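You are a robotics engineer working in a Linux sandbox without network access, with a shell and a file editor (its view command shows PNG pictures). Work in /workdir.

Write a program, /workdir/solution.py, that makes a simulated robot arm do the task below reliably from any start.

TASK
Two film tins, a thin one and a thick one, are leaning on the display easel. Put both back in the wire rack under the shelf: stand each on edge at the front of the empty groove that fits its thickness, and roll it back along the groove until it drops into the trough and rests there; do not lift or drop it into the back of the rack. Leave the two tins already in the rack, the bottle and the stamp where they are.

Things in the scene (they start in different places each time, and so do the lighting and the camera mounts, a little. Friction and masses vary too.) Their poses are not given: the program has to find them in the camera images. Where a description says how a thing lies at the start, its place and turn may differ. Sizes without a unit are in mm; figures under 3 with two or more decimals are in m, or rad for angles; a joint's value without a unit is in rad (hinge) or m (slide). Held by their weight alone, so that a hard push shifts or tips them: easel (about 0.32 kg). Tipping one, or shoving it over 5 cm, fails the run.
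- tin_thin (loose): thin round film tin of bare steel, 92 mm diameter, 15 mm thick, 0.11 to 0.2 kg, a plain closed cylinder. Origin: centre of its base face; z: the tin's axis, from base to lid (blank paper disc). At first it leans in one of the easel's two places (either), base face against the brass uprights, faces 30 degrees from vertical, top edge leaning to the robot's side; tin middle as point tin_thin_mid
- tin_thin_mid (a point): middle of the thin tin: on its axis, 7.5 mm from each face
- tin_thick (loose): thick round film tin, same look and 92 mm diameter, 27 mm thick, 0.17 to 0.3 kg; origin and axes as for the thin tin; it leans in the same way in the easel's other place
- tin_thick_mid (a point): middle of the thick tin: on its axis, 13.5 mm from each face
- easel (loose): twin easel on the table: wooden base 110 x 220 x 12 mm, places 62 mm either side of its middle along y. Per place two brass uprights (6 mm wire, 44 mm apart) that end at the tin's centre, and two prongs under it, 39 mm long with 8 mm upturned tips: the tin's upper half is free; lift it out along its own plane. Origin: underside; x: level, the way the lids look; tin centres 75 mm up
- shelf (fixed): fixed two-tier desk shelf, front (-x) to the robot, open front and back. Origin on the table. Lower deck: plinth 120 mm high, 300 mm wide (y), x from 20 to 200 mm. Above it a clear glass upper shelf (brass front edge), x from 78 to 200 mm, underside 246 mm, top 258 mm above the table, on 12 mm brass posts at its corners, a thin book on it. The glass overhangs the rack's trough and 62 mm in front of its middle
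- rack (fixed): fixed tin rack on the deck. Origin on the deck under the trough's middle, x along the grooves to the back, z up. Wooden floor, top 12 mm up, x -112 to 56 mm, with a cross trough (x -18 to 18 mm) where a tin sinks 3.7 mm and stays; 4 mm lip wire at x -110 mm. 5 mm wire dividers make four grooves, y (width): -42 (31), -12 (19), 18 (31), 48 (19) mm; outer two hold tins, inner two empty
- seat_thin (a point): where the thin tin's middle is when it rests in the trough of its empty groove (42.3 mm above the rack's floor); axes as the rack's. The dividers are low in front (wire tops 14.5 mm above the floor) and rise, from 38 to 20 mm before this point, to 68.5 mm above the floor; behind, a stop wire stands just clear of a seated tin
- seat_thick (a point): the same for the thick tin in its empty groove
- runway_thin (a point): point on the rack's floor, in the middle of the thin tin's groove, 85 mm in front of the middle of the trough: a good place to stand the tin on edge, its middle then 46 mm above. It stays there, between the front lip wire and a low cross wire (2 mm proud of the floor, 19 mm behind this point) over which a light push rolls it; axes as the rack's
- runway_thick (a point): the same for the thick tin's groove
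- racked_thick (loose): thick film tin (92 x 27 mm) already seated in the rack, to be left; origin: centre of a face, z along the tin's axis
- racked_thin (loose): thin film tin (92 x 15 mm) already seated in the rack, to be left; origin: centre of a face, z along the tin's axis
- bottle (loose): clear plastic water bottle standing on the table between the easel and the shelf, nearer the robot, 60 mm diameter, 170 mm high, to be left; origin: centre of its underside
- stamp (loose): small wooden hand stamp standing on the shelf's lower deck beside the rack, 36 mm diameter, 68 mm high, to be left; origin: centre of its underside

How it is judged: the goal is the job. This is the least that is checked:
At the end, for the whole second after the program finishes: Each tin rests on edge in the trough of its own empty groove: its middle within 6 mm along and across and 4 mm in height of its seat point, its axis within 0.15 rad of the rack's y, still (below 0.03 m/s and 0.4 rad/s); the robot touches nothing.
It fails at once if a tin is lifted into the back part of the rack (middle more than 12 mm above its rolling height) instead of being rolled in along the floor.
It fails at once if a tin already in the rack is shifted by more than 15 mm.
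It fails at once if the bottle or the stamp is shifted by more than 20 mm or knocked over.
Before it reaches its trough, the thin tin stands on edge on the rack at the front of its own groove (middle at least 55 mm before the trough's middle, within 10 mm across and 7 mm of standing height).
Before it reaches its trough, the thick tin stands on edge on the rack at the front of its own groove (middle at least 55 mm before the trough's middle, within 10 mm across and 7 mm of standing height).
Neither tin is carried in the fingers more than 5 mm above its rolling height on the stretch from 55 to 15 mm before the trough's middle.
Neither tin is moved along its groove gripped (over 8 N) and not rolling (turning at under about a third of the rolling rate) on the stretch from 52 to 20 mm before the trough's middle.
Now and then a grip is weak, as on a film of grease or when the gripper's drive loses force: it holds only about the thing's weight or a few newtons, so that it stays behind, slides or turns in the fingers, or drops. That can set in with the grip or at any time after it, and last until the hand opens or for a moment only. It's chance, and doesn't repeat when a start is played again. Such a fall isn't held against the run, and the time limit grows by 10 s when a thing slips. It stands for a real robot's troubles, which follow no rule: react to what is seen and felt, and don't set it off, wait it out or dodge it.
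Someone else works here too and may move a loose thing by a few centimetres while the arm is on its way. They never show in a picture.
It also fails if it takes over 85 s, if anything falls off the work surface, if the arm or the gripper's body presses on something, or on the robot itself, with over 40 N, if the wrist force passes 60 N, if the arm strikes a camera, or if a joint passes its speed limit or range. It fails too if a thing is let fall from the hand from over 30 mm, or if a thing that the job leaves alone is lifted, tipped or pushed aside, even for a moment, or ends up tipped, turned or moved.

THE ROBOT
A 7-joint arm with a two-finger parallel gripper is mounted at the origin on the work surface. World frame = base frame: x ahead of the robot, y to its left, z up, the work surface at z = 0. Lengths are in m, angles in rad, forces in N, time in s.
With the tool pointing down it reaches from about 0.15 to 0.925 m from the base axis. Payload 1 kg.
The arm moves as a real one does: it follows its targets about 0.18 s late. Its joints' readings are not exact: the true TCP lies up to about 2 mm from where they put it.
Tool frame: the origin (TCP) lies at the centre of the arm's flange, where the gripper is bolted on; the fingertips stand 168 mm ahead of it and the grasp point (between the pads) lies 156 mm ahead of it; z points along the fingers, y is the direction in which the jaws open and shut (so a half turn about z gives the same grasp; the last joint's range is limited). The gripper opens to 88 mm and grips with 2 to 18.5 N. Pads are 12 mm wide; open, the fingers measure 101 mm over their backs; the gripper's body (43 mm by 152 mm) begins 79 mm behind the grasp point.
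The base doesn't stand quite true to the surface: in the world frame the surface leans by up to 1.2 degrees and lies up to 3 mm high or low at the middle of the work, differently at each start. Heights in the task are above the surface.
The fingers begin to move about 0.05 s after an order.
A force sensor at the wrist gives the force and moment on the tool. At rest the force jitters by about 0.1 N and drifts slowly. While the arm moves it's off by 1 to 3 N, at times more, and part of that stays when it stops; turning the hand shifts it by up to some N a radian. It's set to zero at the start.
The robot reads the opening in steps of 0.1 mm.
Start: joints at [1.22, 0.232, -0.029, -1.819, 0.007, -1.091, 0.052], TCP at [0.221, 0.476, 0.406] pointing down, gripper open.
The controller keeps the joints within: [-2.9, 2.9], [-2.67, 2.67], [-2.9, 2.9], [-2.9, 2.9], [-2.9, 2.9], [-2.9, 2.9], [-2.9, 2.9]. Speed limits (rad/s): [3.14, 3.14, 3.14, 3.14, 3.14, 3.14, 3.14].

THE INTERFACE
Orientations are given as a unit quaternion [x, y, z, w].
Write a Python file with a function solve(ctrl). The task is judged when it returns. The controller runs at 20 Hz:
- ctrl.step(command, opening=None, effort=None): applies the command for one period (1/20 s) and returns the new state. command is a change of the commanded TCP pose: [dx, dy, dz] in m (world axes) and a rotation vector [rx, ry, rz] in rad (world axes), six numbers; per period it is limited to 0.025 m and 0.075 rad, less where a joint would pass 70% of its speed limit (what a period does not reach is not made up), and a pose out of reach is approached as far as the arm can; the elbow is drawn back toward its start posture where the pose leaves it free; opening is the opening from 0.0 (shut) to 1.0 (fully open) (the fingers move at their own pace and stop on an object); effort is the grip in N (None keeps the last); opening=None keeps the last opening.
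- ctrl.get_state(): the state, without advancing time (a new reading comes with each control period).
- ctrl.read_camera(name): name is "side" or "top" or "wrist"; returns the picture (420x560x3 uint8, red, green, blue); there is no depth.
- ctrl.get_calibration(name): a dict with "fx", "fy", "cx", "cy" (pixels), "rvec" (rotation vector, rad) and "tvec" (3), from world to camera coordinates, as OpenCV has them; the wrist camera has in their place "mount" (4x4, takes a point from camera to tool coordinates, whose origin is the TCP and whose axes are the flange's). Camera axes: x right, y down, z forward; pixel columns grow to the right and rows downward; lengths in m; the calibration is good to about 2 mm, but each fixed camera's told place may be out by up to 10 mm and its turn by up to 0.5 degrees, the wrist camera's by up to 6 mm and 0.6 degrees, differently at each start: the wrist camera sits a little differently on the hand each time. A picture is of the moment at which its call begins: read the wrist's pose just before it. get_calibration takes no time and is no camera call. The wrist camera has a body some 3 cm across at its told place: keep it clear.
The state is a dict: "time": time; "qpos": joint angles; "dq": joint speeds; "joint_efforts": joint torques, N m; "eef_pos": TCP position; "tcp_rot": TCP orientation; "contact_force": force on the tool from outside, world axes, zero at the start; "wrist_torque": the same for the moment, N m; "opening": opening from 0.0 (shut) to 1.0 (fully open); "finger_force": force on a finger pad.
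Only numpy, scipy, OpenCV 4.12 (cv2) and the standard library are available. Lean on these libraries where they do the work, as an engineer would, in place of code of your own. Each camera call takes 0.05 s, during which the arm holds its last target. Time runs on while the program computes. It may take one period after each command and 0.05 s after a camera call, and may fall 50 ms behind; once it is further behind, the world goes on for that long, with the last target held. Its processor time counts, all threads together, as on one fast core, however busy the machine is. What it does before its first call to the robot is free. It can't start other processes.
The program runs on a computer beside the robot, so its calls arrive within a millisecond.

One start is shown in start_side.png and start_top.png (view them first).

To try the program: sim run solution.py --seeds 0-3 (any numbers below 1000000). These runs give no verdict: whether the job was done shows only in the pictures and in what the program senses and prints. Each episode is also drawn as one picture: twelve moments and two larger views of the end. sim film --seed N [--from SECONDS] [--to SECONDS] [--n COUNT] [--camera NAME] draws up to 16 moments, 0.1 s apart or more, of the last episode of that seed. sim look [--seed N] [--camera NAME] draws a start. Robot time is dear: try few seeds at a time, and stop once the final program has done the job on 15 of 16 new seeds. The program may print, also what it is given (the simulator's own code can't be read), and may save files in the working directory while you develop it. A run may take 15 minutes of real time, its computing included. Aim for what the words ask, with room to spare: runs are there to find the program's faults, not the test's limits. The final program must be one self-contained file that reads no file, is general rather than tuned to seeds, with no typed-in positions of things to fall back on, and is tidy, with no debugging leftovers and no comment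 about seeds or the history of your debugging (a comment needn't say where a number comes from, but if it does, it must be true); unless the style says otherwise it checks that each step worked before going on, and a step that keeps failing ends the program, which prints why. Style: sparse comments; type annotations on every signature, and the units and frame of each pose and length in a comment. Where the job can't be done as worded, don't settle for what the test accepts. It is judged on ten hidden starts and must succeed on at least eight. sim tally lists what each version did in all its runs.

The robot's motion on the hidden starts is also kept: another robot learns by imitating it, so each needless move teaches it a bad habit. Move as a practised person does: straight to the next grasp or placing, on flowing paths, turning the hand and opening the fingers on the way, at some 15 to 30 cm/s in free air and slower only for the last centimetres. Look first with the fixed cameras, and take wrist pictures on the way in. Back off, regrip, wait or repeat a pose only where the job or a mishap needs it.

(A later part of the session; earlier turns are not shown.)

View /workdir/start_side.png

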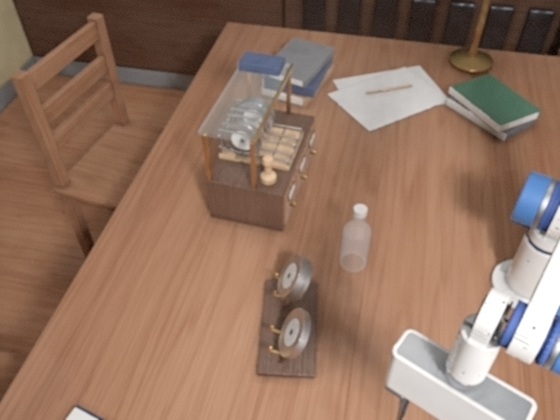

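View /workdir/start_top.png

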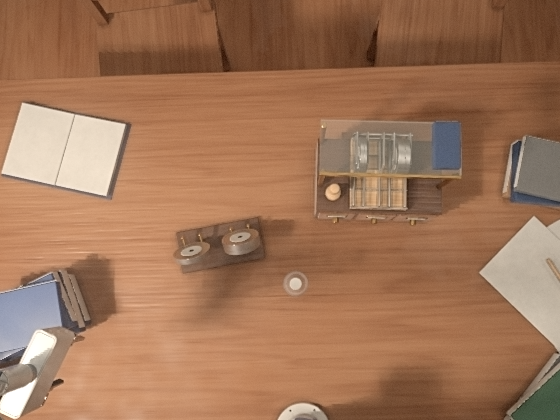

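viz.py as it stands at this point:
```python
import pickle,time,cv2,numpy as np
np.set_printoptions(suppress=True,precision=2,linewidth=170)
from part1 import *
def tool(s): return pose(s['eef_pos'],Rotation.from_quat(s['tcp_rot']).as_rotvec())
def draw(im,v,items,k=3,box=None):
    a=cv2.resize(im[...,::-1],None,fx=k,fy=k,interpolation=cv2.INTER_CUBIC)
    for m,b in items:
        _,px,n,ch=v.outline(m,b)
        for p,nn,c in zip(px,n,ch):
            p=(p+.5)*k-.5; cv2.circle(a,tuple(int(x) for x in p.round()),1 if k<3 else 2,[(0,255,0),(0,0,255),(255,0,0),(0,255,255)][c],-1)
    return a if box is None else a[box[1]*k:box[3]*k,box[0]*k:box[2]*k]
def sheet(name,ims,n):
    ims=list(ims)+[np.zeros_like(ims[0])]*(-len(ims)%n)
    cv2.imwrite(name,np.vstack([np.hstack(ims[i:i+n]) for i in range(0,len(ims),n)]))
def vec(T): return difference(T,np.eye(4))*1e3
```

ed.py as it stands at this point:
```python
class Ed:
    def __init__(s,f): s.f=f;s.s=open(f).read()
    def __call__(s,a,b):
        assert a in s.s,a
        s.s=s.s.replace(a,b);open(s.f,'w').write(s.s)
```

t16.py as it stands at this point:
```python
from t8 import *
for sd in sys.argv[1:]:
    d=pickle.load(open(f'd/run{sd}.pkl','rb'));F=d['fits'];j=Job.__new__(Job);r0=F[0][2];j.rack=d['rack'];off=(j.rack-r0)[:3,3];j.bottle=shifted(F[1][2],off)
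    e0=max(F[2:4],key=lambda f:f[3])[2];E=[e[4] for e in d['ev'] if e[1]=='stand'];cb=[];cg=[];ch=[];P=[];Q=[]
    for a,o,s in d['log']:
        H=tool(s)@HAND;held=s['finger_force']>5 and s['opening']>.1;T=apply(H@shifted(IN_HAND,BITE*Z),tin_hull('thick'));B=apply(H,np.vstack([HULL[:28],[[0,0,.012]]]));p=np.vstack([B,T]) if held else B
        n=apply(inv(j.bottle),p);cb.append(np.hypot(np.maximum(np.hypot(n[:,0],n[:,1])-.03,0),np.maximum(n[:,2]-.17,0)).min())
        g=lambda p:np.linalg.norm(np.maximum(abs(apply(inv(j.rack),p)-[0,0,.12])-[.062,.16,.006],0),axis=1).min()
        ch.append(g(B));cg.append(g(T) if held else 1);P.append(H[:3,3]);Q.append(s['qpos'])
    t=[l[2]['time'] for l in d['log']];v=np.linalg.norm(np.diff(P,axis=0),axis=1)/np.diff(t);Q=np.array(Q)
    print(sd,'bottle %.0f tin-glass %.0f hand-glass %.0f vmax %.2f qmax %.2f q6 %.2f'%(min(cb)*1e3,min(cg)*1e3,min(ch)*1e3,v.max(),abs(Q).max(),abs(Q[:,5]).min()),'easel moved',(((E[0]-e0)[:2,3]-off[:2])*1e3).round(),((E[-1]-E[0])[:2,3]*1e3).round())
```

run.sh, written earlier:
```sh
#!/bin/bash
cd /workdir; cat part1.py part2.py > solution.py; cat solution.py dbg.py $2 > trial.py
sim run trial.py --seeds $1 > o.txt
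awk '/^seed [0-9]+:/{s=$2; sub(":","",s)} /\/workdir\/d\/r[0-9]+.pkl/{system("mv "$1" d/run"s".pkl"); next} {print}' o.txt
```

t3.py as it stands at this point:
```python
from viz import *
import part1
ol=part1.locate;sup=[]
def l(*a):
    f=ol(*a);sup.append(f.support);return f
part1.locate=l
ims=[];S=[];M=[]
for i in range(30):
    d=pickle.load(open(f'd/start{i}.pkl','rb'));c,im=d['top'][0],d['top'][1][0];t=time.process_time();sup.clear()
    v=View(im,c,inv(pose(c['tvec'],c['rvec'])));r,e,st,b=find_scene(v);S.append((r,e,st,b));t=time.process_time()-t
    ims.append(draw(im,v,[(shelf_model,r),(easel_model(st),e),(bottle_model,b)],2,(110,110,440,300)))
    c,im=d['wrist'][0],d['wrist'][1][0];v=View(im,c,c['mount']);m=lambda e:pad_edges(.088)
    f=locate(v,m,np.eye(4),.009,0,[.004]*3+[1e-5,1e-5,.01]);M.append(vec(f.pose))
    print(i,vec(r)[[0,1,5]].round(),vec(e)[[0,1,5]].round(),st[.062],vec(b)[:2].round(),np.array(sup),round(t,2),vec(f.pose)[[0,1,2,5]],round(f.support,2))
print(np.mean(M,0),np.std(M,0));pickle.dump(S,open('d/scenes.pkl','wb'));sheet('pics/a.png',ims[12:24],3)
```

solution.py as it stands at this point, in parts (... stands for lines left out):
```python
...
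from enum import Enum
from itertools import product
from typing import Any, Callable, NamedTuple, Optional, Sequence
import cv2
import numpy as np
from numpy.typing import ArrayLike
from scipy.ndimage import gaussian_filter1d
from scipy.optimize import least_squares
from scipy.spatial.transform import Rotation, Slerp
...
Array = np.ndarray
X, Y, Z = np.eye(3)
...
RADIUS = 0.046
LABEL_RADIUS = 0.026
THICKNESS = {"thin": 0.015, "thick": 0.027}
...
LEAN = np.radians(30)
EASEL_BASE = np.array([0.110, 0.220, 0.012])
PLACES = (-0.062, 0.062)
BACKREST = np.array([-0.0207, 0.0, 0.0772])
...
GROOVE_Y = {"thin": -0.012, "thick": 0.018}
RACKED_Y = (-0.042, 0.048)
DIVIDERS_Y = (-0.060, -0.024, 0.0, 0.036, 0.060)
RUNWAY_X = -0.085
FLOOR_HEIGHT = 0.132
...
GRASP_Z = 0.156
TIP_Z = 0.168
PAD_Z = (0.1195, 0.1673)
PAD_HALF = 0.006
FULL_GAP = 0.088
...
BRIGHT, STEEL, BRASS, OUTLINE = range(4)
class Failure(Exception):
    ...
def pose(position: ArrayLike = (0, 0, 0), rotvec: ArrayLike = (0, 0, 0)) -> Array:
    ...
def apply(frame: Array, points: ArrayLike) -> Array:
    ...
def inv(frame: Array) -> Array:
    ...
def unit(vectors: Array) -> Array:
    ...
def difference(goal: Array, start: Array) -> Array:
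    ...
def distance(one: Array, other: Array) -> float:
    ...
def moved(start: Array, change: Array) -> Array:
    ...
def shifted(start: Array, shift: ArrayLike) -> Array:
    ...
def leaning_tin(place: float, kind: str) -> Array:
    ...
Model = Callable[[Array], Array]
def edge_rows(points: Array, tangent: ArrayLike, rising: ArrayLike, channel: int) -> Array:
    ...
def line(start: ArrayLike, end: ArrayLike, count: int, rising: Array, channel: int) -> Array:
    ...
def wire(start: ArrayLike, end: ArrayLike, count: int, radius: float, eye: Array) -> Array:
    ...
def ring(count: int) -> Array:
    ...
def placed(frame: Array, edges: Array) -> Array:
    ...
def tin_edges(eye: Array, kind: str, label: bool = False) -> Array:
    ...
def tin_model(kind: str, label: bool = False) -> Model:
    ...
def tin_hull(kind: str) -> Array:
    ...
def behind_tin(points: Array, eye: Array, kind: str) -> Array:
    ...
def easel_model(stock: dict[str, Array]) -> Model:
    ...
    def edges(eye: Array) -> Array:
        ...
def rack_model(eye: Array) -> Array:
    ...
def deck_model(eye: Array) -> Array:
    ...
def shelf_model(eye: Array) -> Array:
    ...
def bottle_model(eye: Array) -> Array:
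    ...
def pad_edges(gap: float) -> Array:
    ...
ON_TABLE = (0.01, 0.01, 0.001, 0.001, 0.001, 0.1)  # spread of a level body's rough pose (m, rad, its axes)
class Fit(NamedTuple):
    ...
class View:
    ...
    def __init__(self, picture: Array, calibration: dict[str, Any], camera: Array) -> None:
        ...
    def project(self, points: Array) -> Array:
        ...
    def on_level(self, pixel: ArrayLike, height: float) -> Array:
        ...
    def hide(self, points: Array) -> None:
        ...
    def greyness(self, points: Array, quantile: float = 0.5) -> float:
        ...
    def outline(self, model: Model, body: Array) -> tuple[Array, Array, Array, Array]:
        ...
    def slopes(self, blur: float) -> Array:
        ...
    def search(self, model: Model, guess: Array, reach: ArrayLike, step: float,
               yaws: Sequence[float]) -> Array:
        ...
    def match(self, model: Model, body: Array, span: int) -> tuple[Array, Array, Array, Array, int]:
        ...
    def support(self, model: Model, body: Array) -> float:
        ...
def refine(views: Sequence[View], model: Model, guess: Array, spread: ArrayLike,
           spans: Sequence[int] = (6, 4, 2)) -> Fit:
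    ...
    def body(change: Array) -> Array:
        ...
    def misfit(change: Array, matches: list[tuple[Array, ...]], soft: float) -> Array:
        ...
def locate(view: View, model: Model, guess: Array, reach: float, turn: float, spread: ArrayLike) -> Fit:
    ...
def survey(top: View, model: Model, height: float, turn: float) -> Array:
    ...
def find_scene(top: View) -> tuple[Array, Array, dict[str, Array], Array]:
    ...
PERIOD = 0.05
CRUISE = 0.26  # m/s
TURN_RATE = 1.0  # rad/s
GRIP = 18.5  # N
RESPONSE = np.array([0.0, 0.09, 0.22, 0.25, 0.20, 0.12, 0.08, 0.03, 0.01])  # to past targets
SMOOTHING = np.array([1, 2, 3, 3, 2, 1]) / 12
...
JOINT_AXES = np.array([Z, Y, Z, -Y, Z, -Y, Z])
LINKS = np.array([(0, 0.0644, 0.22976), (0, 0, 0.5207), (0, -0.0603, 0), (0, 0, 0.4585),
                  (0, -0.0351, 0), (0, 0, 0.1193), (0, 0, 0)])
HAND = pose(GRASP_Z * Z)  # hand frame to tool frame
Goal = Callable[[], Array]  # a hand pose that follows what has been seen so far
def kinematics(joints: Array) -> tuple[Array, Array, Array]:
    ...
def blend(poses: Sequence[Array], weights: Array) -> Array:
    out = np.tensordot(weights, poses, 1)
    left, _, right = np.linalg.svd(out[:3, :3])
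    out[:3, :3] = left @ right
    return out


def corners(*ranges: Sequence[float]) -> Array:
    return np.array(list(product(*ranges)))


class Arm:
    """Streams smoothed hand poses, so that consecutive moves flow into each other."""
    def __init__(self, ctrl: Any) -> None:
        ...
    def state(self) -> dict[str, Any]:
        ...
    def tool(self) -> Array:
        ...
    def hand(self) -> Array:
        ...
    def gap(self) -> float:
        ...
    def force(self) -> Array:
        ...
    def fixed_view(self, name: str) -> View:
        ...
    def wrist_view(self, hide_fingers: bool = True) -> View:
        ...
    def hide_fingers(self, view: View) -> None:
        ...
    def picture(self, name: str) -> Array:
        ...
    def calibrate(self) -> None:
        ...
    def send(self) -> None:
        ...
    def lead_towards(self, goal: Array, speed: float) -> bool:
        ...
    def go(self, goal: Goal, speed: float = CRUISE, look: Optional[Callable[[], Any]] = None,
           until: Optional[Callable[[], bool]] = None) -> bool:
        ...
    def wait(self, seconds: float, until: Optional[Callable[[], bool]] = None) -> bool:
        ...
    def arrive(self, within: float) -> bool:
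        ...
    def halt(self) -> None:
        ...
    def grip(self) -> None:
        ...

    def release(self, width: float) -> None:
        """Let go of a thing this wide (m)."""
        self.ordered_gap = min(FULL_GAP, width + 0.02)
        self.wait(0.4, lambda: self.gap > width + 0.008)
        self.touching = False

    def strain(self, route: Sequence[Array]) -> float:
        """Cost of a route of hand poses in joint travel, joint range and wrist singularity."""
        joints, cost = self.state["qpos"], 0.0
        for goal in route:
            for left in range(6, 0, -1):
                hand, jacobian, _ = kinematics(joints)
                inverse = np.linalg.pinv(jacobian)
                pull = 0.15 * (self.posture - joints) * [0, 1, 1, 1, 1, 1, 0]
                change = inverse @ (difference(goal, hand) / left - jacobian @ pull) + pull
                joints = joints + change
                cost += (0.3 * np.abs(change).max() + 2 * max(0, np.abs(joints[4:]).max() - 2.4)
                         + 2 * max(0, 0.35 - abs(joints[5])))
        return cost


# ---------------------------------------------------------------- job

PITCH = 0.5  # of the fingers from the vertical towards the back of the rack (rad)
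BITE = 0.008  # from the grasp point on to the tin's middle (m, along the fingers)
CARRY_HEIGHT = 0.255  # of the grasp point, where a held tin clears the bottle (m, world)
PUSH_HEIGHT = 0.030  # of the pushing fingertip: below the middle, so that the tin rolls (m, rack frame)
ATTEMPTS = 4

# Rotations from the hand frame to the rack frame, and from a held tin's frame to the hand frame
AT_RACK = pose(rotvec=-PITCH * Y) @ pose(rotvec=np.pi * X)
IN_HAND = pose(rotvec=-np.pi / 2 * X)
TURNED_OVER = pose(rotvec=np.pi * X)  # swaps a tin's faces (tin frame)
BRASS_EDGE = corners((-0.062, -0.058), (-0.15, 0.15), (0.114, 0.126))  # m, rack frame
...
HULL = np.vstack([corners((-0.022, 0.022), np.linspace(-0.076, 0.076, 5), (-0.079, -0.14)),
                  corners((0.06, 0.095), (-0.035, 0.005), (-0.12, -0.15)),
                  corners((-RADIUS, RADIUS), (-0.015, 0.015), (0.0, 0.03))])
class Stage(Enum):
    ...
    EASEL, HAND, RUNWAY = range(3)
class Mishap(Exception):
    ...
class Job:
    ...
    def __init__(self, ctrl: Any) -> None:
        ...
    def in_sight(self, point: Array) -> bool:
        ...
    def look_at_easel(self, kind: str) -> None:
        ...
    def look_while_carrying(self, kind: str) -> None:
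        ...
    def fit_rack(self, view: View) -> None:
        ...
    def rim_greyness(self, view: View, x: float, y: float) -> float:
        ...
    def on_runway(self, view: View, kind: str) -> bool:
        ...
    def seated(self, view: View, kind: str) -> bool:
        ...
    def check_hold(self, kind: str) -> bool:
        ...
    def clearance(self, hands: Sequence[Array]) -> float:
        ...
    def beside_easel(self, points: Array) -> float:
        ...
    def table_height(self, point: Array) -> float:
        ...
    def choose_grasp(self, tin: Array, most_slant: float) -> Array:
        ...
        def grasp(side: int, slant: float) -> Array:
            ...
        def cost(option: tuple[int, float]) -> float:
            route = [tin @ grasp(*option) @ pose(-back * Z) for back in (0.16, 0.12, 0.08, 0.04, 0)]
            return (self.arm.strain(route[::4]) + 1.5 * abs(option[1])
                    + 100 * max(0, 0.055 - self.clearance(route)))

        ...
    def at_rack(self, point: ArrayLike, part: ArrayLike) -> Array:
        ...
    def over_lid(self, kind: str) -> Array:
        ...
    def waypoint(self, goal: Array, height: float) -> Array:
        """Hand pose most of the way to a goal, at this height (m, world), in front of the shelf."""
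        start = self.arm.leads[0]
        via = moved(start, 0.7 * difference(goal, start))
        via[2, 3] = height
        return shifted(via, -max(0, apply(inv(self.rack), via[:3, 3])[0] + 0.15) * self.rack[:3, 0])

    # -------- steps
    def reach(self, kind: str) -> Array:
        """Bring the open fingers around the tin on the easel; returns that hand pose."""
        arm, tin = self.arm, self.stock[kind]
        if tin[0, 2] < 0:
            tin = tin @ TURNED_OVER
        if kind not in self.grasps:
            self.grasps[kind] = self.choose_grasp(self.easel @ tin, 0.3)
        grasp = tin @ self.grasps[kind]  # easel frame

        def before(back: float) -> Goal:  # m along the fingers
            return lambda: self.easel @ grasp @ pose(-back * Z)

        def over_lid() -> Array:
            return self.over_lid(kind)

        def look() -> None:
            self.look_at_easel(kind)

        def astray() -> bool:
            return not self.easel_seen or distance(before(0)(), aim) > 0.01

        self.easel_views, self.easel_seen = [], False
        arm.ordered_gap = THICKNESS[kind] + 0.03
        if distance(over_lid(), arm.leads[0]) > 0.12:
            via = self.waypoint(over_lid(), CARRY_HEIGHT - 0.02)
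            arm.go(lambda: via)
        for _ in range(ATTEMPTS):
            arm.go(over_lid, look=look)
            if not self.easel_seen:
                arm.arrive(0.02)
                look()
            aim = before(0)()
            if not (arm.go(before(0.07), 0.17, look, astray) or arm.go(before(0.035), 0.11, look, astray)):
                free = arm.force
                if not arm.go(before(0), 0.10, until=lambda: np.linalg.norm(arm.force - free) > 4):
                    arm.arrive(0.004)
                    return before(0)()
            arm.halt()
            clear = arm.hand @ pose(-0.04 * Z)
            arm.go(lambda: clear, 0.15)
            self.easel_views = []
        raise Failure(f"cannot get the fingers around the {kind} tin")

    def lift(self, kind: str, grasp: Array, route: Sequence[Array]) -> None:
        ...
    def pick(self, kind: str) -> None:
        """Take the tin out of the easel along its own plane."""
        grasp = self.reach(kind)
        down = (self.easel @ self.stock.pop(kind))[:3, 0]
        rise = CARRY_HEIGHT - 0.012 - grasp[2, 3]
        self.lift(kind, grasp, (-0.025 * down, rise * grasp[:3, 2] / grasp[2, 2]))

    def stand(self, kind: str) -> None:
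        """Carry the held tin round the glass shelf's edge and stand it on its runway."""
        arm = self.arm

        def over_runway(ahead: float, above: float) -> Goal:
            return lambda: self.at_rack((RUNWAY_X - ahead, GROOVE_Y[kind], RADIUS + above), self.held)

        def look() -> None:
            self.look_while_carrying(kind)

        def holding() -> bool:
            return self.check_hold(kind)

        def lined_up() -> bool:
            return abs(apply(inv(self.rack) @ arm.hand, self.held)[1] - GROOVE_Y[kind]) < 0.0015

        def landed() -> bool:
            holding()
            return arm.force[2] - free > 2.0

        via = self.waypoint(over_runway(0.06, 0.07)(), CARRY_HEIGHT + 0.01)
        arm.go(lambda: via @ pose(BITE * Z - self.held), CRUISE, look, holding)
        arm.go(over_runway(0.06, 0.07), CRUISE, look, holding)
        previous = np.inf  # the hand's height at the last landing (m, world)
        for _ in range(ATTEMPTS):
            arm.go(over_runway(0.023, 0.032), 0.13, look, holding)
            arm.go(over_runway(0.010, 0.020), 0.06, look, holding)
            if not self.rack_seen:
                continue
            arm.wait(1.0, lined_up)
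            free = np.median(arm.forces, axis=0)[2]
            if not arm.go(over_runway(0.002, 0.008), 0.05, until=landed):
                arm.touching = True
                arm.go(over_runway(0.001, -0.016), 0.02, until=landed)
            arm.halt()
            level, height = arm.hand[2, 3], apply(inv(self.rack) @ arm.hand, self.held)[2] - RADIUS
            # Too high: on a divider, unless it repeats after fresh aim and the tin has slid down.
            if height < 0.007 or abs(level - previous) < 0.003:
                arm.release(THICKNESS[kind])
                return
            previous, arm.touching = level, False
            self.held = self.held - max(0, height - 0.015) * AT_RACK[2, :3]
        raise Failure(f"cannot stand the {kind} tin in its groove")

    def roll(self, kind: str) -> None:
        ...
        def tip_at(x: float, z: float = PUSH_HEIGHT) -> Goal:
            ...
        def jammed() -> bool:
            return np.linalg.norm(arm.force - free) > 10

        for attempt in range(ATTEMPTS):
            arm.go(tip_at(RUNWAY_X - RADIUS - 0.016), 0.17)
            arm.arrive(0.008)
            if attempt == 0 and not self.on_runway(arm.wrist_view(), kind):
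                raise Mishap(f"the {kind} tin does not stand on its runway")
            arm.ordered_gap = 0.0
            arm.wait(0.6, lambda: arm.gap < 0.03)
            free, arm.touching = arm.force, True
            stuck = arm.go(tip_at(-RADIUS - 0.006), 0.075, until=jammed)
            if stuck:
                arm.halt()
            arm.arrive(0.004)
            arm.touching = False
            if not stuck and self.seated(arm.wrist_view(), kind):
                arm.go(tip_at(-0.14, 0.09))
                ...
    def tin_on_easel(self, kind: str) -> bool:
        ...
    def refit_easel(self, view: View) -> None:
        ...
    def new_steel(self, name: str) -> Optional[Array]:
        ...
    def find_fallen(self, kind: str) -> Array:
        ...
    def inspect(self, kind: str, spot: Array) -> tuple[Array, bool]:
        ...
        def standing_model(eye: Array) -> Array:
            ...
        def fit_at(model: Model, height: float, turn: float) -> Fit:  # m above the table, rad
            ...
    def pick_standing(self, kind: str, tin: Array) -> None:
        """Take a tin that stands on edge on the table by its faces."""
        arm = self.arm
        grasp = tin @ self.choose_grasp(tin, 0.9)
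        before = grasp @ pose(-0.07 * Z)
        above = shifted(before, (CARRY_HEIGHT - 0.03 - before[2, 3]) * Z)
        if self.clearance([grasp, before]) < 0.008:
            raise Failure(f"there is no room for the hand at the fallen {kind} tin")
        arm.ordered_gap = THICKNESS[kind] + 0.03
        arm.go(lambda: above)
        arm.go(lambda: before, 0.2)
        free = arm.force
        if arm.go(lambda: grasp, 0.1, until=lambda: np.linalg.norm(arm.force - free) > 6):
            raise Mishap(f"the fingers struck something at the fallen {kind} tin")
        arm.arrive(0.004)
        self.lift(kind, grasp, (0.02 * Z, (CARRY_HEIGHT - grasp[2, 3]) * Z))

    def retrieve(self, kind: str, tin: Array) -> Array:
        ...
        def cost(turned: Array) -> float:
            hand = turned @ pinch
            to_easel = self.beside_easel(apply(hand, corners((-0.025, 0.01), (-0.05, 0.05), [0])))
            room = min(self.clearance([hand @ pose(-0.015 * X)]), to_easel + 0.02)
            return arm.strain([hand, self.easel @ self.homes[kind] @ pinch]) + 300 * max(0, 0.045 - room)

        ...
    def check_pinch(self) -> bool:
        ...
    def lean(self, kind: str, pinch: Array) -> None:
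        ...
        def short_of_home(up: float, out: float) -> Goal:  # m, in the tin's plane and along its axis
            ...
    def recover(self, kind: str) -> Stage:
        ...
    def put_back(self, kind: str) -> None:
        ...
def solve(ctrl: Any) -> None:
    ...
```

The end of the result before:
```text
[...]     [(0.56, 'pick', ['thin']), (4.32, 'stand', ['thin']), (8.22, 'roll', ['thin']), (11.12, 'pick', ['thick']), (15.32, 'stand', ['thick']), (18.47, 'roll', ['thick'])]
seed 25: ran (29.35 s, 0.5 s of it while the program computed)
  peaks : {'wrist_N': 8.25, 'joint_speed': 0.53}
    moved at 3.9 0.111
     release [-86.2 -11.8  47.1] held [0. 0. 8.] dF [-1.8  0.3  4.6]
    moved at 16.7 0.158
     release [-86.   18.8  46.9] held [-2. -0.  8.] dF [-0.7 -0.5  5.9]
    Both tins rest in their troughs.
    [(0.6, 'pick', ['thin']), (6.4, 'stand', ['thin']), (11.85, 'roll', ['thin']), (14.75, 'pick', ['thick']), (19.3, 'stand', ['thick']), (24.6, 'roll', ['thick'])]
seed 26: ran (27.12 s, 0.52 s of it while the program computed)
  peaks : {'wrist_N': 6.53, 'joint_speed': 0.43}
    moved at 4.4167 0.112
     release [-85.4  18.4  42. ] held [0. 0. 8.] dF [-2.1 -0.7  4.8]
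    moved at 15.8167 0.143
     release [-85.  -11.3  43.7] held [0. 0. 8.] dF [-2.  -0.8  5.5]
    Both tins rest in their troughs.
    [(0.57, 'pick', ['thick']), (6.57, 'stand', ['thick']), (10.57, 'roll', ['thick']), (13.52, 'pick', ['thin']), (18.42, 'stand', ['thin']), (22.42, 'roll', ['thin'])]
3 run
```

```bash
cd /workdir; python3 - <<'E'
from viz import *
for sd,t0,t1 in((20,0,29),(25,6,13)):
    d=pickle.load(open(f'd/run{sd}.pkl','rb'))
    for a,o,s in d['log'][::12 if sd==20 else 4]:
        if t0<s['time']<t1: print(sd,'%.2f'%s['time'],s['qpos'],abs(s['dq']).max().round(1),vec(inv(d['rack'])@tool(s)@pose(.164*Z))[:3].round(),s['contact_force'][2].round(1))
E
```

```text
20 0.54 [ 1.22  0.23 -0.03 -1.82  0.01 -1.09  0.05] 0.0 [-391.  694.  112.] 0.0
20 1.14 [ 1.12  0.26 -0.05 -1.81 -0.09 -1.14 -0.3 ] 0.9 [-319.  643.  104.] 0.1
20 1.89 [ 1.09  0.31 -0.15 -2.   -0.51 -0.85 -0.53] 1.2 [-207.  554.   45.] -1.5
20 2.59 [ 1.27  0.43 -0.36 -2.21 -0.96 -0.49  0.01] 0.3 [-196.  534.  -27.] -0.9
20 3.19 [ 1.28  0.51 -0.42 -2.2  -1.02 -0.4   0.06] 0.0 [-180.  528.  -53.] -1.4
20 3.89 [ 1.33  0.35 -0.37 -2.21 -0.88 -0.58 -0.06] 0.6 [-216.  531.    6.] -1.2
20 4.59 [ 1.37  0.19 -0.29 -2.13 -0.68 -0.84 -0.26] 1.0 [-262.  547.   81.] -2.1
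20 5.34 [ 1.06  0.35 -0.18 -1.82 -0.28 -1.06 -0.84] 0.0 [-200.  563.   74.] -0.4
20 6.09 [ 1.35  0.37 -0.4  -2.16 -0.77 -0.59 -0.19] 0.9 [-213.  540.    6.] -1.4
20 6.74 [ 1.36  0.53 -0.51 -2.19 -0.91 -0.38 -0.03] 0.2 [-185.  529.  -47.] -1.8
20 7.34 [ 1.38  0.55 -0.54 -2.19 -0.9  -0.35 -0.03] 0.1 [-181.  529.  -52.] -2.8
20 8.09 [ 1.52  0.22 -0.44 -2.17 -0.74 -0.77 -0.16] 0.7 [-260.  544.   70.] -1.1
20 8.84 [ 1.46 -0.07 -0.49 -2.28 -0.76 -0.85  0.05] 0.4 [-258.  425.  117.] -2.2
20 9.54 [ 1.14 -0.27 -0.65 -2.33 -0.71 -0.72  0.09] 0.5 [-218.  250.  122.] -0.7
20 10.29 [ 1.27 -0.18 -1.32 -2.15 -0.27 -0.56 -0.2 ] 1.5 [-175.   69.  121.] -0.7
20 11.09 [ 1.75 -0.36 -1.81 -2.05 -0.52 -0.54  0.2 ] 0.4 [-117.   -9.   85.] -0.9
20 11.69 [ 1.81 -0.43 -1.83 -2.05 -0.69 -0.55  0.36] 0.2 [-98. -10.  69.] -0.2
20 12.29 [ 1.83 -0.49 -1.82 -2.05 -0.81 -0.56  0.46] 0.2 [-90. -13.  54.] -0.2
20 12.89 [ 1.8  -0.52 -1.78 -2.06 -0.88 -0.58  0.51] 0.1 [-89. -10.  51.] 1.0
20 13.54 [ 1.62 -0.51 -1.68 -2.18 -0.89 -0.53  0.49] 0.1 [-153.  -12.   31.] 1.0
20 14.14 [ 1.68 -0.54 -1.7  -2.15 -0.94 -0.56  0.54] 0.2 [-134.  -11.   31.] 0.5
20 14.74 [ 1.79 -0.6  -1.75 -2.07 -1.01 -0.62  0.6 ] 0.2 [-89. -11.  31.] 1.2
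20 15.39 [ 1.85 -0.65 -1.75 -2.02 -1.05 -0.68  0.63] 0.2 [-61. -12.  32.] 0.9
20 15.99 [ 1.53 -0.57 -1.44 -2.11 -0.84 -0.75  0.38] 0.5 [-143.   15.   89.] 0.9
20 16.59 [ 1.76 -0.54 -1.35 -2.12 -0.79 -0.91  0.08] 0.6 [-149.  149.   92.] -0.0
20 17.24 [ 2.27 -0.53 -1.44 -2.04 -0.77 -1.14 -0.2 ] 0.9 [-151.  297.   94.] -0.1
20 17.99 [ 2.73 -0.59 -1.57 -2.07 -0.98 -1.21 -0.29] 0.8 [-161.  420.   54.] -0.3
20 18.69 [ 2.8  -0.63 -1.71 -2.31 -1.46 -1.06  0.15] 0.3 [-155.  411.  -21.] -1.5
20 19.29 [ 2.83 -0.74 -1.75 -2.3  -1.56 -1.11  0.18] 0.0 [-139.  410.  -51.] -1.2
20 19.94 [ 2.75 -0.67 -1.62 -2.32 -1.45 -1.11  0.13] 0.6 [-161.  406.  -14.] -3.8
20 20.69 [ 2.17 -0.49 -1.07 -2.32 -1.08 -1.09  0.01] 0.9 [-224.  364.  108.] -4.1
20 21.39 [ 1.66 -0.59 -0.99 -2.31 -1.03 -0.97  0.22] 0.5 [-194.  222.  119.] -2.5
20 22.19 [ 1.45 -0.58 -1.25 -2.13 -0.86 -0.82  0.44] 0.5 [-153.   53.  122.] -0.9
20 22.89 [ 1.69 -0.58 -1.56 -2.08 -0.94 -0.71  0.59] 0.2 [-103.   20.   75.] -1.7
20 23.49 [ 1.76 -0.59 -1.63 -2.07 -0.99 -0.69  0.64] 0.1 [-90.  18.  59.] -1.7
20 24.09 [ 1.79 -0.61 -1.65 -2.08 -1.04 -0.68  0.68] 0.0 [-85.  18.  47.] 1.0
20 24.69 [ 1.67 -0.59 -1.6  -2.17 -1.04 -0.64  0.68] 0.4 [-129.   18.   37.] 1.3
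20 25.34 [ 1.61 -0.58 -1.56 -2.22 -1.04 -0.61  0.67] 0.1 [-152.   19.   31.] 0.7
20 25.94 [ 1.74 -0.61 -1.64 -2.15 -1.08 -0.66  0.71] 0.2 [-112.   18.   31.] 1.6
20 26.54 [ 1.85 -0.67 -1.69 -2.06 -1.12 -0.71  0.74] 0.1 [-67.  18.  31.] 1.0
20 27.19 [ 1.69 -0.63 -1.55 -2.09 -1.02 -0.74  0.65] 0.9 [-105.   17.   62.] 1.1
25 6.15 [-1.41  0.26  0.92 -2.24  0.6  -0.7  -2.89] 0.8 [-147. -401.    9.] -1.3
25 6.35 [-1.61  0.18  1.06 -2.21  0.6  -0.82 -2.89] 1.3 [-164. -423.   47.] -2.8
25 6.65 [-1.98  0.08  1.37 -2.19  0.65 -0.94 -2.9 ] 0.9 [-181. -443.   91.] -1.8
25 6.90 [-1.99 -0.07  1.35 -2.22  0.82 -1.01 -2.88] 0.9 [-183. -414.  101.] -1.8
25 7.15 [-1.82 -0.25  1.17 -2.3   1.02 -1.06 -2.74] 0.7 [-179. -353.  108.] -2.3
25 7.35 [-1.68 -0.36  1.08 -2.35  1.14 -1.06 -2.54] 1.2 [-174. -304.  114.] -1.8
25 7.60 [-1.51 -0.49  1.02 -2.39  1.23 -1.03 -2.24] 1.4 [-168. -248.  120.] -2.4
25 7.85 [-1.38 -0.61  1.01 -2.41  1.29 -0.97 -1.91] 1.3 [-163. -199.  125.] -1.8
25 8.10 [-1.3  -0.7   1.04 -2.4   1.3  -0.93 -1.61] 1.3 [-160. -160.  127.] -0.8
25 8.35 [-1.24 -0.79  1.1  -2.38  1.29 -0.89 -1.29] 1.3 [-154. -120.  127.] -2.0
25 8.65 [-1.21 -0.9   1.19 -2.32  1.26 -0.88 -0.9 ] 0.9 [-145.  -72.  125.] -1.2
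25 8.85 [-1.21 -0.96  1.24 -2.28  1.24 -0.89 -0.65] 1.5 [-138.  -42.  120.] -1.7
25 9.15 [-1.28 -1.01  1.39 -2.2   1.24 -0.87 -0.41] 0.4 [-111.   -8.   89.] -2.0
25 9.35 [-1.3  -0.99  1.45 -2.19  1.23 -0.83 -0.39] 0.2 [-100.   -8.   76.] -1.6
25 9.55 [-1.32 -0.96  1.49 -2.18  1.21 -0.8  -0.36] 0.2 [-93.  -8.  69.] -2.1
25 9.75 [-1.32 -0.94  1.51 -2.18  1.18 -0.78 -0.34] 0.2 [-92.  -9.  67.] -1.5
25 9.95 [-1.32 -0.91  1.53 -2.18  1.15 -0.76 -0.31] 0.1 [-92.  -9.  66.] -1.4
25 10.15 [-1.32 -0.89  1.56 -2.18  1.13 -0.72 -0.3 ] 0.2 [-91.  -7.  62.] -1.6
25 10.40 [-1.31 -0.86  1.58 -2.18  1.1  -0.69 -0.27] 0.1 [-89.  -8.  61.] 0.5
25 10.65 [-1.27 -0.84  1.54 -2.19  1.05 -0.7  -0.24] 0.2 [-102.   -9.   70.] -1.0
25 10.85 [-1.26 -0.81  1.55 -2.19  1.03 -0.68 -0.22] 0.2 [-101.  -10.   70.] -0.5
25 11.05 [-1.28 -0.79  1.59 -2.19  1.01 -0.65 -0.2 ] 0.2 [-96. -10.  64.] -1.6
25 11.25 [-1.3  -0.77  1.63 -2.19  1.   -0.61 -0.18] 0.2 [-90. -10.  57.] -1.4
25 11.45 [-1.31 -0.75  1.66 -2.19  0.98 -0.58 -0.17] 0.1 [-87. -10.  52.] -0.7
25 11.65 [-1.31 -0.74  1.68 -2.19  0.96 -0.56 -0.15] 0.1 [-87. -10.  48.] -0.8
25 11.85 [-1.31 -0.72  1.7  -2.2   0.95 -0.54 -0.13] 0.1 [-86.  -9.  46.] 0.1
25 12.05 [-1.31 -0.71  1.7  -2.2   0.92 -0.53 -0.11] 0.1 [-88. -10.  46.] -0.0
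25 12.25 [-1.25 -0.7   1.69 -2.24  0.91 -0.51 -0.08] 0.4 [-108.   -9.   40.] 0.5
25 12.45 [-1.17 -0.69  1.67 -2.3   0.9  -0.48 -0.05] 0.4 [-138.   -9.   33.] -0.4
25 12.70 [-1.12 -0.68  1.66 -2.33  0.88 -0.46 -0.01] 0.1 [-153.   -9.   30.] 0.0
25 12.90 [-1.12 -0.66  1.66 -2.33  0.85 -0.45  0.02] 0.1 [-153.  -11.   31.] 0.4
```

```bash
cd /workdir; cat > ks.py <<'E'
import sys,pickle,numpy as np,kin
from multiprocessing import Pool
from scipy.spatial.transform import Rotation as R
np.set_printoptions(suppress=True,precision=2,linewidth=170)
src=open('part1.py').read()+open('part2.py').read()
for a in sys.argv[1:]:
    x,y=a.split('=>');assert x in src,x;src=src.replace(x,y)
exec(src)
W=np.array([0,1,1,1,1,1,0.])
class C:
    def __init__(s):
        s.qs=[kin.q0]*9;s.t=0;s.o=1;s.w=0;s.log=[];s.lost=0;s.q=kin.q0;s.up()
    def up(s):
        q=RESPONSE@np.array(s.qs);p,M,_=kin.fk(q);s.st=dict(time=s.t,qpos=q,dq=(q-s.q)*20,eef_pos=p,tcp_rot=R.from_matrix(M).as_quat(),contact_force=np.zeros(3),opening=s.o,finger_force=18.5);s.q=q;s.t+=.05;s.log.append(np.r_[q,p+M[:,2]*.164,M[:,1]])
        if hasattr(s,'rack') and abs(s.o-s.w)<1e-6 and s.w:
            l=apply(inv(s.rack),p+M[:,2]*.164)
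            if abs(l[1])<.03 and l[2]<.047:s.st['contact_force']=np.array([0,0,5.])
    def get_state(s):return s.st
    def get_calibration(s,n):return {'mount':np.eye(4)}
    def read_camera(s,n): s.qs=s.qs[:1]+s.qs[:-1];s.up()
    def step(s,a,o,e):
        q=s.qs[0];p,M,_=kin.fk(q);d=kin.ik(q,p+a[:3],R.from_rotvec(a[3:]).as_matrix()@M,.025,W)-q;k=max(1,abs(d).max()/.11);s.lost+=(1-1/k)
        s.qs=[q+d/k]+s.qs[:-1];s.o=max(o,s.w);s.up()
class J(Job):
    def __init__(s,c,sc):
        s.arm=Arm(c);s.rack,s.easel,s.stock,s.bottle=sc;s.homes=dict(s.stock);s.grasps={};s.rack_seen=True;s.held=BITE*Z;c.rack=s.rack
    def look_at_easel(s,k):s.arm.picture('w');s.easel_seen=True
    def look_while_carrying(s,k):s.arm.picture('w')
    def look_for_bottle(s):s.arm.picture('w')
    on_runway=seated=lambda *a:True
Arm.wrist_view=lambda s:s.picture('w')
def run(i):
    S=pickle.load(open('d/scenes.pkl','rb'));g=np.random.default_rng(i)
    if i<30:r,e,_,b=S[i]
    else:
        sd=g.choice([-1,1]);r=pose((g.uniform(.565,.705),sd*g.uniform(.14,.31),.132),g.uniform(-.12,.12)*Z);e=pose((g.uniform(.445,.565),-sd*g.uniform(.16,.28),0),g.uniform(-.4,.4)*Z);b=pose((g.uniform(.36,.43),(r[1,3]+e[1,3])/2,0))
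    c=C();j=J(c,(r,e,{k:leaning_tin(p,k) for k,p in zip(THICKNESS,PLACES[::g.choice([-1,1])])},b));h=j.arm.hand;cl=[]
    try:
      for k in sorted(j.stock,key=lambda k:distance(e@j.stock[k],h)):
        c.w=THICKNESS[k]/.088;j.pick(k);cl.append(j.clearance([e@j.homes[k]@j.grasps[k]]));j.stand(k);c.w=0;j.roll(k)
    except Exception as x:print(i,repr(x))
    L=np.array(c.log);Q=L[:,:7]
    return [i,abs(Q[:,2]).max(),Q[:,1].min(),abs(Q[:,5]).min(),abs(Q).max(),c.lost,c.t,min(cl)*100,abs(np.diff(Q,axis=0)).sum(),r[0,3],r[1,3],e[0,3],e[1,3],e[1,0]]
if __name__=='__main__':
    A=np.array(Pool(4).map(run,range(100)));print('   i |q3| q2min q6min qmax lost time clear travel');print(np.percentile(A[:,:9],[0,10,50,90,100],axis=0));print(A[np.argsort(-A[:,1])[:4]]);print(A[np.argsort(-A[:,4])[:3]])
E
export OMP_NUM_THREADS=1; time python3 ks.py
```

```text
   i |q3| q2min q6min qmax lost time clear travel
[[ 0.    0.49 -0.81  0.22  2.19  0.   20.05  4.16 26.38]
 [ 9.9   0.62 -0.58  0.24  2.26  0.   20.44  5.78 28.6 ]
 [49.5   0.78 -0.17  0.32  2.35  0.   21.7   9.73 31.93]
 [89.1   1.89 -0.07  0.4   3.28  0.   23.46 14.87 38.77]
 [99.    2.16  0.04  0.52  3.49  0.15 24.7  17.25 44.18]]
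[[45.    2.16 -0.52  0.31  3.29  0.   24.45 11.63 42.06  0.64  0.27  0.51 -0.25  0.23]
 [71.    2.11 -0.56  0.33  3.26  0.   23.3   7.44 39.69  0.64  0.27  0.47 -0.17  0.02]
 [44.    2.11 -0.35  0.24  3.15  0.15 23.65  6.34 44.18  0.6   0.21  0.46 -0.26 -0.27]
 [75.    2.09 -0.43  0.3   3.28  0.   24.1   9.86 39.4   0.59  0.25  0.56 -0.25  0.33]]
[[53.    1.08 -0.22  0.33  3.49  0.   23.35  7.51 38.73  0.67  0.2   0.46 -0.24  0.25]
 [86.    2.03 -0.56  0.33  3.47  0.   24.15  9.81 37.75  0.59  0.24  0.49 -0.26  0.36]
 [32.    1.55 -0.22  0.45  3.4   0.   24.25  9.13 41.6   0.65  0.2   0.53 -0.28  0.36]]

real	0m26.015s
user	1m31.091s
sys	0m0.155s
```

```bash
cd /workdir; python3 - <<'E'
from ed import Ed
rep=Ed('part2.py')
rep("2 * max(0, np.abs(joints[4:]).max() - 2.4)","10 * max(0, np.abs(joints[4:]).max() - 2.1)")
rep("def corners(",'''def upright(hand: Array) -> Array:
    """The hand pose tipped the shortest way until its fingers point straight down."""
    return moved(hand, np.r_[0, 0, 0, Rotation.align_vectors(-Z, hand[:3, 2])[0].as_rotvec()])


def corners(''')
rep('''        """Hand pose most of the way to a goal, at this height (m, world), in front of the shelf."""
        start = self.arm.leads[0]
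        via = moved(start, 0.7 * difference(goal, start))
''','''        """Hand pose most of the way to a goal, at this height (m, world), in front of the shelf.

        An upright hand keeps the wrist away from the base, near which the elbow would swing round.
        """
        start = self.arm.leads[0]
        via = upright(moved(start, 0.65 * difference(goal, start)))
''')
s=rep.s
rep(s[s.index("    def lift("):s.index("    def stand(")],'''    def lift(self, kind: str, grasp: Array, out: Array) -> None:
        """Grip the tin's faces at a hand pose, draw it out (unit vector, world) and raise it."""
        arm = self.arm
        raised = upright(shifted(grasp, 0.05 * out))
        raised[2, 3] = CARRY_HEIGHT - 0.005
        arm.grip()
        self.held = BITE * Z
        self.check_hold(kind)
        arm.go(lambda: shifted(grasp, 0.02 * out), 0.12)
        arm.go(lambda: shifted(grasp, 0.055 * out), 0.2)
        arm.touching = False
        arm.go(lambda: raised @ pose(BITE * Z - self.held), CRUISE,
               lambda: self.look_while_carrying(kind), lambda: self.check_hold(kind))

    def pick(self, kind: str) -> None:
        """Take the tin out of the easel along its own plane."""
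        grasp = self.reach(kind)
        self.lift(kind, grasp, -(self.easel @ self.stock.pop(kind))[:3, 0])

''')
rep("self.lift(kind, grasp, (0.02 * Z, (CARRY_HEIGHT - grasp[2, 3]) * Z))","self.lift(kind, grasp, Z)")
E
export OMP_NUM_THREADS=1; python3 ks.py; python3 ks.py "PITCH = 0.5=>PITCH = 0.42"
```

```text
   i |q3| q2min q6min qmax lost time clear travel
[[ 0.    0.4  -0.15  0.18  2.1   0.   20.5   4.16 28.46]
 [ 9.9   0.46 -0.05  0.24  2.21  0.   20.75  5.78 29.45]
 [49.5   0.54  0.04  0.32  2.33  0.   22.18  9.7  33.55]
 [89.1   0.59  0.09  0.39  3.27  0.   23.8  14.75 37.52]
 [99.    0.63  0.17  0.48  3.48  0.   24.5  17.25 39.49]]
[[26.    0.63 -0.08  0.31  2.39  0.   23.55 12.66 36.54  0.6   0.18  0.47 -0.26 -0.27]
 [50.    0.61  0.01  0.22  2.26  0.   23.9   9.89 35.79  0.68  0.23  0.47 -0.24 -0.34]
 [52.    0.61  0.03  0.24  2.2   0.   23.55 12.66 34.81  0.65  0.23  0.51 -0.28 -0.08]
 [29.    0.61  0.03  0.29  2.22  0.   23.2  13.41 34.57  0.65  0.22  0.51 -0.27 -0.01]]
[[53.    0.6  -0.05  0.28  3.48  0.   23.3   7.51 36.69  0.67  0.2   0.46 -0.24  0.25]
 [86.    0.55 -0.04  0.42  3.46  0.   24.15  9.81 39.32  0.59  0.24  0.49 -0.26  0.36]
 [32.    0.5   0.    0.36  3.39  0.   23.95  9.13 37.8   0.65  0.2   0.53 -0.28  0.36]]
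   i |q3| q2min q6min qmax lost time clear travel
[[ 0.    0.4  -0.12  0.21  2.1   0.   20.4   4.16 27.32]
 [ 9.9   0.46 -0.03  0.24  2.19  0.   20.7   5.78 28.35]
 [49.5   0.53  0.04  0.33  2.32  0.   22.15  9.7  31.91]
 [89.1   0.59  0.11  0.45  3.27  0.   23.66 14.75 35.7 ]
 [99.    0.63  0.18  0.54  3.48  0.   24.35 17.25 37.81]]
[[26.    0.63 -0.06  0.24  2.32  0.   23.5  12.66 34.86  0.6   0.18  0.47 -0.26 -0.27]
 [50.    0.61  0.01  0.22  2.26  0.   23.8   9.89 34.33  0.68  0.23  0.47 -0.24 -0.34]
 [52.    0.61  0.03  0.24  2.18  0.   23.55 12.66 33.11  0.65  0.23  0.51 -0.28 -0.08]
 [29.    0.61  0.03  0.29  2.18  0.   23.15 13.41 32.59  0.65  0.22  0.51 -0.27 -0.01]]
[[53.    0.6  -0.05  0.39  3.48  0.   23.3   7.51 34.54  0.67  0.2   0.46 -0.24  0.25]
 [86.    0.55 -0.02  0.49  3.46  0.   24.05  9.81 37.37  0.59  0.24  0.49 -0.26  0.36]
 [32.    0.5   0.    0.45  3.39  0.   23.9   9.13 35.68  0.65  0.2   0.53 -0.28  0.36]]
```

```bash
cd /workdir; python3 - <<'E'
from ed import Ed
rep=Ed('part2.py');s=rep.s
rep(s[s.index("    def strain("):s.index("# ---------------------------------------------------------------- job")],'''    def strain(self, goal: Array) -> float:
        """Cost of a hand pose in wrist travel, joint range and nearness to the wrist's singularity."""
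        joints = np.r_[np.arctan2(goal[1, 3], goal[0, 3]), self.posture[1:]]
        for left in (6, 5, 4, 3, 2, 1, 1, 1):
            hand, jacobian, _ = kinematics(joints)
            pull = 0.3 * (self.posture - joints) * [0, 1, 1, 1, 1, 1, 0]
            joints = joints + pull + np.linalg.pinv(jacobian) @ (difference(goal, hand) / left - jacobian @ pull)
        return (0.3 * abs(joints[6] - self.state["qpos"][6]) + 10 * max(0, np.abs(joints[4:]).max() - 2.2)
                + 8 * max(0, 0.4 - abs(joints[5])))


''')
rep("self.arm.strain(route[::4])","self.arm.strain(route[-1])");rep("arm.strain([hand, self.easel @ self.homes[kind] @ pinch])","arm.strain(hand)")
rep("""        via = upright(moved(start, 0.65 * difference(goal, start)))
""","""        turn = heading(goal) - heading(start)
        via = moved(upright(start), 0.65 * np.r_[(goal - start)[:3, 3], turn * Z])
""")
rep("def corners(",'''def heading(hand: Array) -> float:
    """Direction (rad about world z) of the hand's camera side."""
    x, y = upright(hand)[:2, 0]
    return np.arctan2(y, x)


def corners(''')
rep("PITCH = 0.5","PITCH = 0.44");rep("tip_at(-RADIUS - 0.006)","tip_at(-RADIUS - 0.008)")
E
export OMP_NUM_THREADS=1; python3 ks.py
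```

```text
   i |q3| q2min q6min qmax lost time clear travel
[[ 0.    0.41 -0.14  0.    2.07  0.   20.4   4.16 26.41]
 [ 9.9   0.45 -0.04  0.34  2.17  0.   20.75  5.82 27.61]
 [49.5   0.56  0.03  0.41  2.27  0.   22.08 10.42 31.49]
 [89.1   0.61  0.1   0.47  2.41  0.   23.45 15.11 33.69]
 [99.    0.66  0.18  0.53  2.47  0.   24.3  18.34 35.72]]
[[53.    0.66 -0.04  0.37  2.27  0.   22.55  8.55 30.79  0.67  0.2   0.46 -0.24  0.25]
 [44.    0.64 -0.04  0.37  2.31  0.   23.55 11.51 34.51  0.6   0.21  0.46 -0.26 -0.27]
 [76.    0.64 -0.01  0.44  2.29  0.   22.9   8.68 31.43  0.7   0.26  0.45 -0.2   0.05]
 [26.    0.63 -0.07  0.38  2.34  0.   23.4  12.69 34.52  0.6   0.18  0.47 -0.26 -0.27]]
[[35.    0.5   0.03  0.33  2.47  0.   21.45  8.83 30.86  0.63 -0.3   0.46  0.16 -0.04]
 [79.    0.58  0.01  0.34  2.46  0.   21.1  10.15 30.33  0.58 -0.3   0.46  0.18 -0.02]
 [16.    0.53  0.06  0.39  2.46  0.   21.9  11.6  32.01  0.62 -0.31  0.46  0.23  0.32]]
```

```bash
cd /workdir; python3 - <<'E'
from ed import Ed
rep=Ed('part2.py')
rep('''        raise Failure(f"cannot get the fingers around the {kind} tin")''','''        del self.stock[kind]
        raise Mishap(f"cannot get the fingers around the {kind} tin on the easel")''')
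rep("arm.go(tip_at(-0.14, 0.09))","arm.go(tip_at(-0.14, 0.09), look=self.look_for_bottle if self.stock else None)")
rep("    def look_while_carrying",'''    def look_for_bottle(self) -> None:
        fit = locate(self.arm.fixed_view("top"), bottle_model, self.bottle, 0.07, 0, ON_TABLE)
        if fit.support > 0.85:
            self.bottle = fit.pose

    def look_while_carrying''')
rep("CARRY_HEIGHT = 0.255","CARRY_HEIGHT = 0.26")
Ed('ks.py')("argsort(-A[:,1])[:4]","argsort(A[:,3])[:6]")
E
OMP_NUM_THREADS=1 python3 ks.py
cat > fm.py <<'E'
_le=Job.look_at_easel;_wv=Arm.wrist_view;_M=[None];_re=Job.reach
def _r(self,kind):
    k=len(self.stock)
    if not hasattr(self,'m%d'%k):
        setattr(self,'m%d'%k,1);_M[0]=moved(self.easel,np.r_[(.03,-.025,0) if k==2 else (-.02,.04,0),0,0,.12])@inv(self.easel);self.easel=_M[0]@self.easel
    return _re(self,kind)
def _w(self,*a,**k):
    v=_wv(self,*a,**k)
    if _M[0] is not None: v.camera=_M[0]@v.camera;v.from_world=inv(v.camera)
    return v
def _l(self,kind):
    d=distance(self.arm.hand,self.easel@self.homes[kind])
    if _M[0] is not None and d<(0.125 if len(self.stock)==2 else 0.17): _M[0]=None;print('moved at',self.arm.state['time'],round(d,3))
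    _le(self,kind)
Job.look_at_easel=_l;Job.reach=_r;Arm.wrist_view=_w
E
./run.sh 24,26 fm.py; ./run.sh 20,25,27,28; python3 t16.py 20 24 25 26 27 28
```

```text
   i |q3| q2min q6min qmax lost time clear travel
[[ 0.    0.41 -0.14  0.    2.07  0.   20.4   4.16 26.48]
 [ 9.9   0.45 -0.04  0.34  2.17  0.   20.75  5.82 27.7 ]
 [49.5   0.56  0.03  0.41  2.27  0.   22.08 10.42 31.59]
 [89.1   0.61  0.1   0.47  2.41  0.   23.45 15.11 33.75]
 [99.    0.66  0.18  0.53  2.47  0.   24.3  18.34 35.79]]
[[51.    0.6   0.03  0.    2.3   0.   21.7   5.77 33.47  0.61 -0.18  0.54  0.19  0.24]
 [38.    0.61  0.05  0.2   2.29  0.   21.9  10.94 33.1   0.6  -0.26  0.56  0.16  0.26]
 [60.    0.58 -0.06  0.21  2.29  0.   21.65  6.51 33.94  0.57 -0.15  0.55  0.23  0.37]
 [49.    0.58  0.11  0.26  2.36  0.   21.5   7.25 32.22  0.65 -0.21  0.52  0.16  0.22]
 [37.    0.52  0.09  0.27  2.42  0.   21.95  5.65 33.52  0.66 -0.15  0.48  0.21  0.38]
 [31.    0.55 -0.02  0.31  2.29  0.   23.8   9.38 35.79  0.57  0.25  0.53 -0.16 -0.35]]
[[35.    0.5   0.03  0.33  2.47  0.   21.45  8.83 30.96  0.63 -0.3   0.46  0.16 -0.04]
 [79.    0.58  0.01  0.34  2.46  0.   21.1  10.15 30.44  0.58 -0.3   0.46  0.18 -0.02]
 [16.    0.53  0.06  0.39  2.46  0.   21.9  11.6  32.13  0.62 -0.31  0.46  0.23  0.32]]
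seed 24: ran (25.5 s, 0.45 s of it while the program computed)
  peaks : {'wrist_N': 4.45, 'joint_speed': 0.48}
    moved at 2.125 0.109
     release [-86.1 -11.9  47.4] held [0. 0. 8.] dF [-1.8  0.5  4.5]
    moved at 13.875 0.15
     release [-86.3  17.8  49. ] held [-1. -0.  9.] dF [-1.4  0.9  4.7]
    Both tins rest in their troughs.
    [(0.47, 'pick', ['thin']), (5.38, 'stand', ['thin']), (9.22, 'roll', ['thin']), (12.12, 'pick', ['thick']), (17.18, 'stand', ['thick']), (20.68, 'roll', ['thick'])]
seed 26: ran (27.95 s, 0.4 s of it while the program computed)
  peaks : {'wrist_N': 6.34, 'joint_speed': 0.45}
    moved at 4.05 0.112
     release [-84.5  18.8  44.8] held [-2.  0. 12.] dF [-1.2 -0.4  7.9]
    moved at 16.7 0.165
     release [-86.5 -12.1  49.1] held [0. 0. 8.] dF [-1.8 -0.2  4.3]
    Both tins rest in their troughs.
    [(0.5, 'pick', ['thick']), (7.5, 'stand', ['thick']), (11.85, 'roll', ['thick']), (14.8, 'pick', ['thin']), (19.45, 'stand', ['thin']), (23.25, 'roll', ['thin'])]
2 run
seed 20: ran (25.07 s, 0.47 s of it while the program computed)
  peaks : {'wrist_N': 5.35, 'joint_speed': 0.48}
     release [-85.8 -12.5  48. ] held [ 1. -0. 10.] dF [-1.4  0.2  5.7]
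     release [-85.9  18.4  48.3] held [0. 0. 8.] dF [-2.1  1.2  4.9]
    Both tins rest in their troughs.
    [(0.56, 'pick', ['thin']), (4.51, 'stand', ['thin']), (8.51, 'roll', ['thin']), (11.41, 'pick', ['thick']), (16.36, 'stand', ['thick']), (20.26, 'roll', ['thick'])]
seed 25: ran (25.66 s, 0.41 s of it while the program computed)
  peaks : {'wrist_N': 6.87, 'joint_speed': 0.45}
     release [-85.2 -11.5  46.5] held [0. 0. 8.] dF [-2.2 -0.8  7.5]
     release [-86.3  18.1  47.3] held [ 3. -0.  8.] dF [-1.4 -0.5  4.8]
    Both tins rest in their troughs.
    [(0.56, 'pick', ['thin']), (6.11, 'stand', ['thin']), (9.66, 'roll', ['thin']), (12.56, 'pick', ['thick']), (17.06, 'stand', ['thick']), (20.91, 'roll', ['thick'])]
seed 27: ran (23.53 s, 0.38 s of it while the program computed)
  peaks : {'wrist_N': 3.08, 'joint_speed': 0.48}
     release [-86.  -11.9  49.8] held [0. 0. 8.] dF [0.  0.5 2.5]
     release [-85.8  17.4  49.4] held [0. 0. 8.] dF [-0.6  0.4  3.8]
    Both tins rest in their troughs.
    [(0.53, 'pick', ['thin']), (4.48, 'stand', ['thin']), (8.13, 'roll', ['thin']), (11.03, 'pick', ['thick']), (15.28, 'stand', ['thick']), (18.78, 'roll', ['thick'])]
seed 28: ran (26.4 s, 0.45 s of it while the program computed)
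  peaks : {'wrist_N': 6.41, 'joint_speed': 0.45}
     release [-85.8 -11.7  46.5] held [0. 0. 8.] dF [-1.1 -0.6  2.5]
     release [-86.3  18.1  47.3] held [0. 0. 8.] dF [-1.3 -0.5  4.4]
    Both tins rest in their troughs.
    [(0.55, 'pick', ['thin']), (6.0, 'stand', ['thin']), (9.6, 'roll', ['thin']), (12.5, 'pick', ['thick']), (17.55, 'stand', ['thick']), (21.65, 'roll', ['thick'])]
4 run
20 bottle 44 tin-glass 11 hand-glass 17 vmax 0.28 qmax 2.40 q6 0.39 easel moved [ 1. -3.] [-2. -1.]
24 bottle 44 tin-glass 10 hand-glass 17 vmax 0.29 qmax 2.36 q6 0.40 easel moved [0. 2.] [-1.  0.]
25 bottle 42 tin-glass 11 hand-glass 16 vmax 0.29 qmax 2.24 q6 0.45 easel moved [-3. -3.] [-2. -0.]
26 bottle 46 tin-glass 9 hand-glass 17 vmax 0.28 qmax 2.31 q6 0.36 easel moved [-0. -6.] [-1. -1.]
27 bottle 75 tin-glass 11 hand-glass 17 vmax 0.29 qmax 2.30 q6 0.40 easel moved [-1.  1.] [-2. -1.]
28 bottle 34 tin-glass 12 hand-glass 17 vmax 0.29 qmax 2.16 q6 0.52 easel moved [-7.  3.] [-1. -0.]
```

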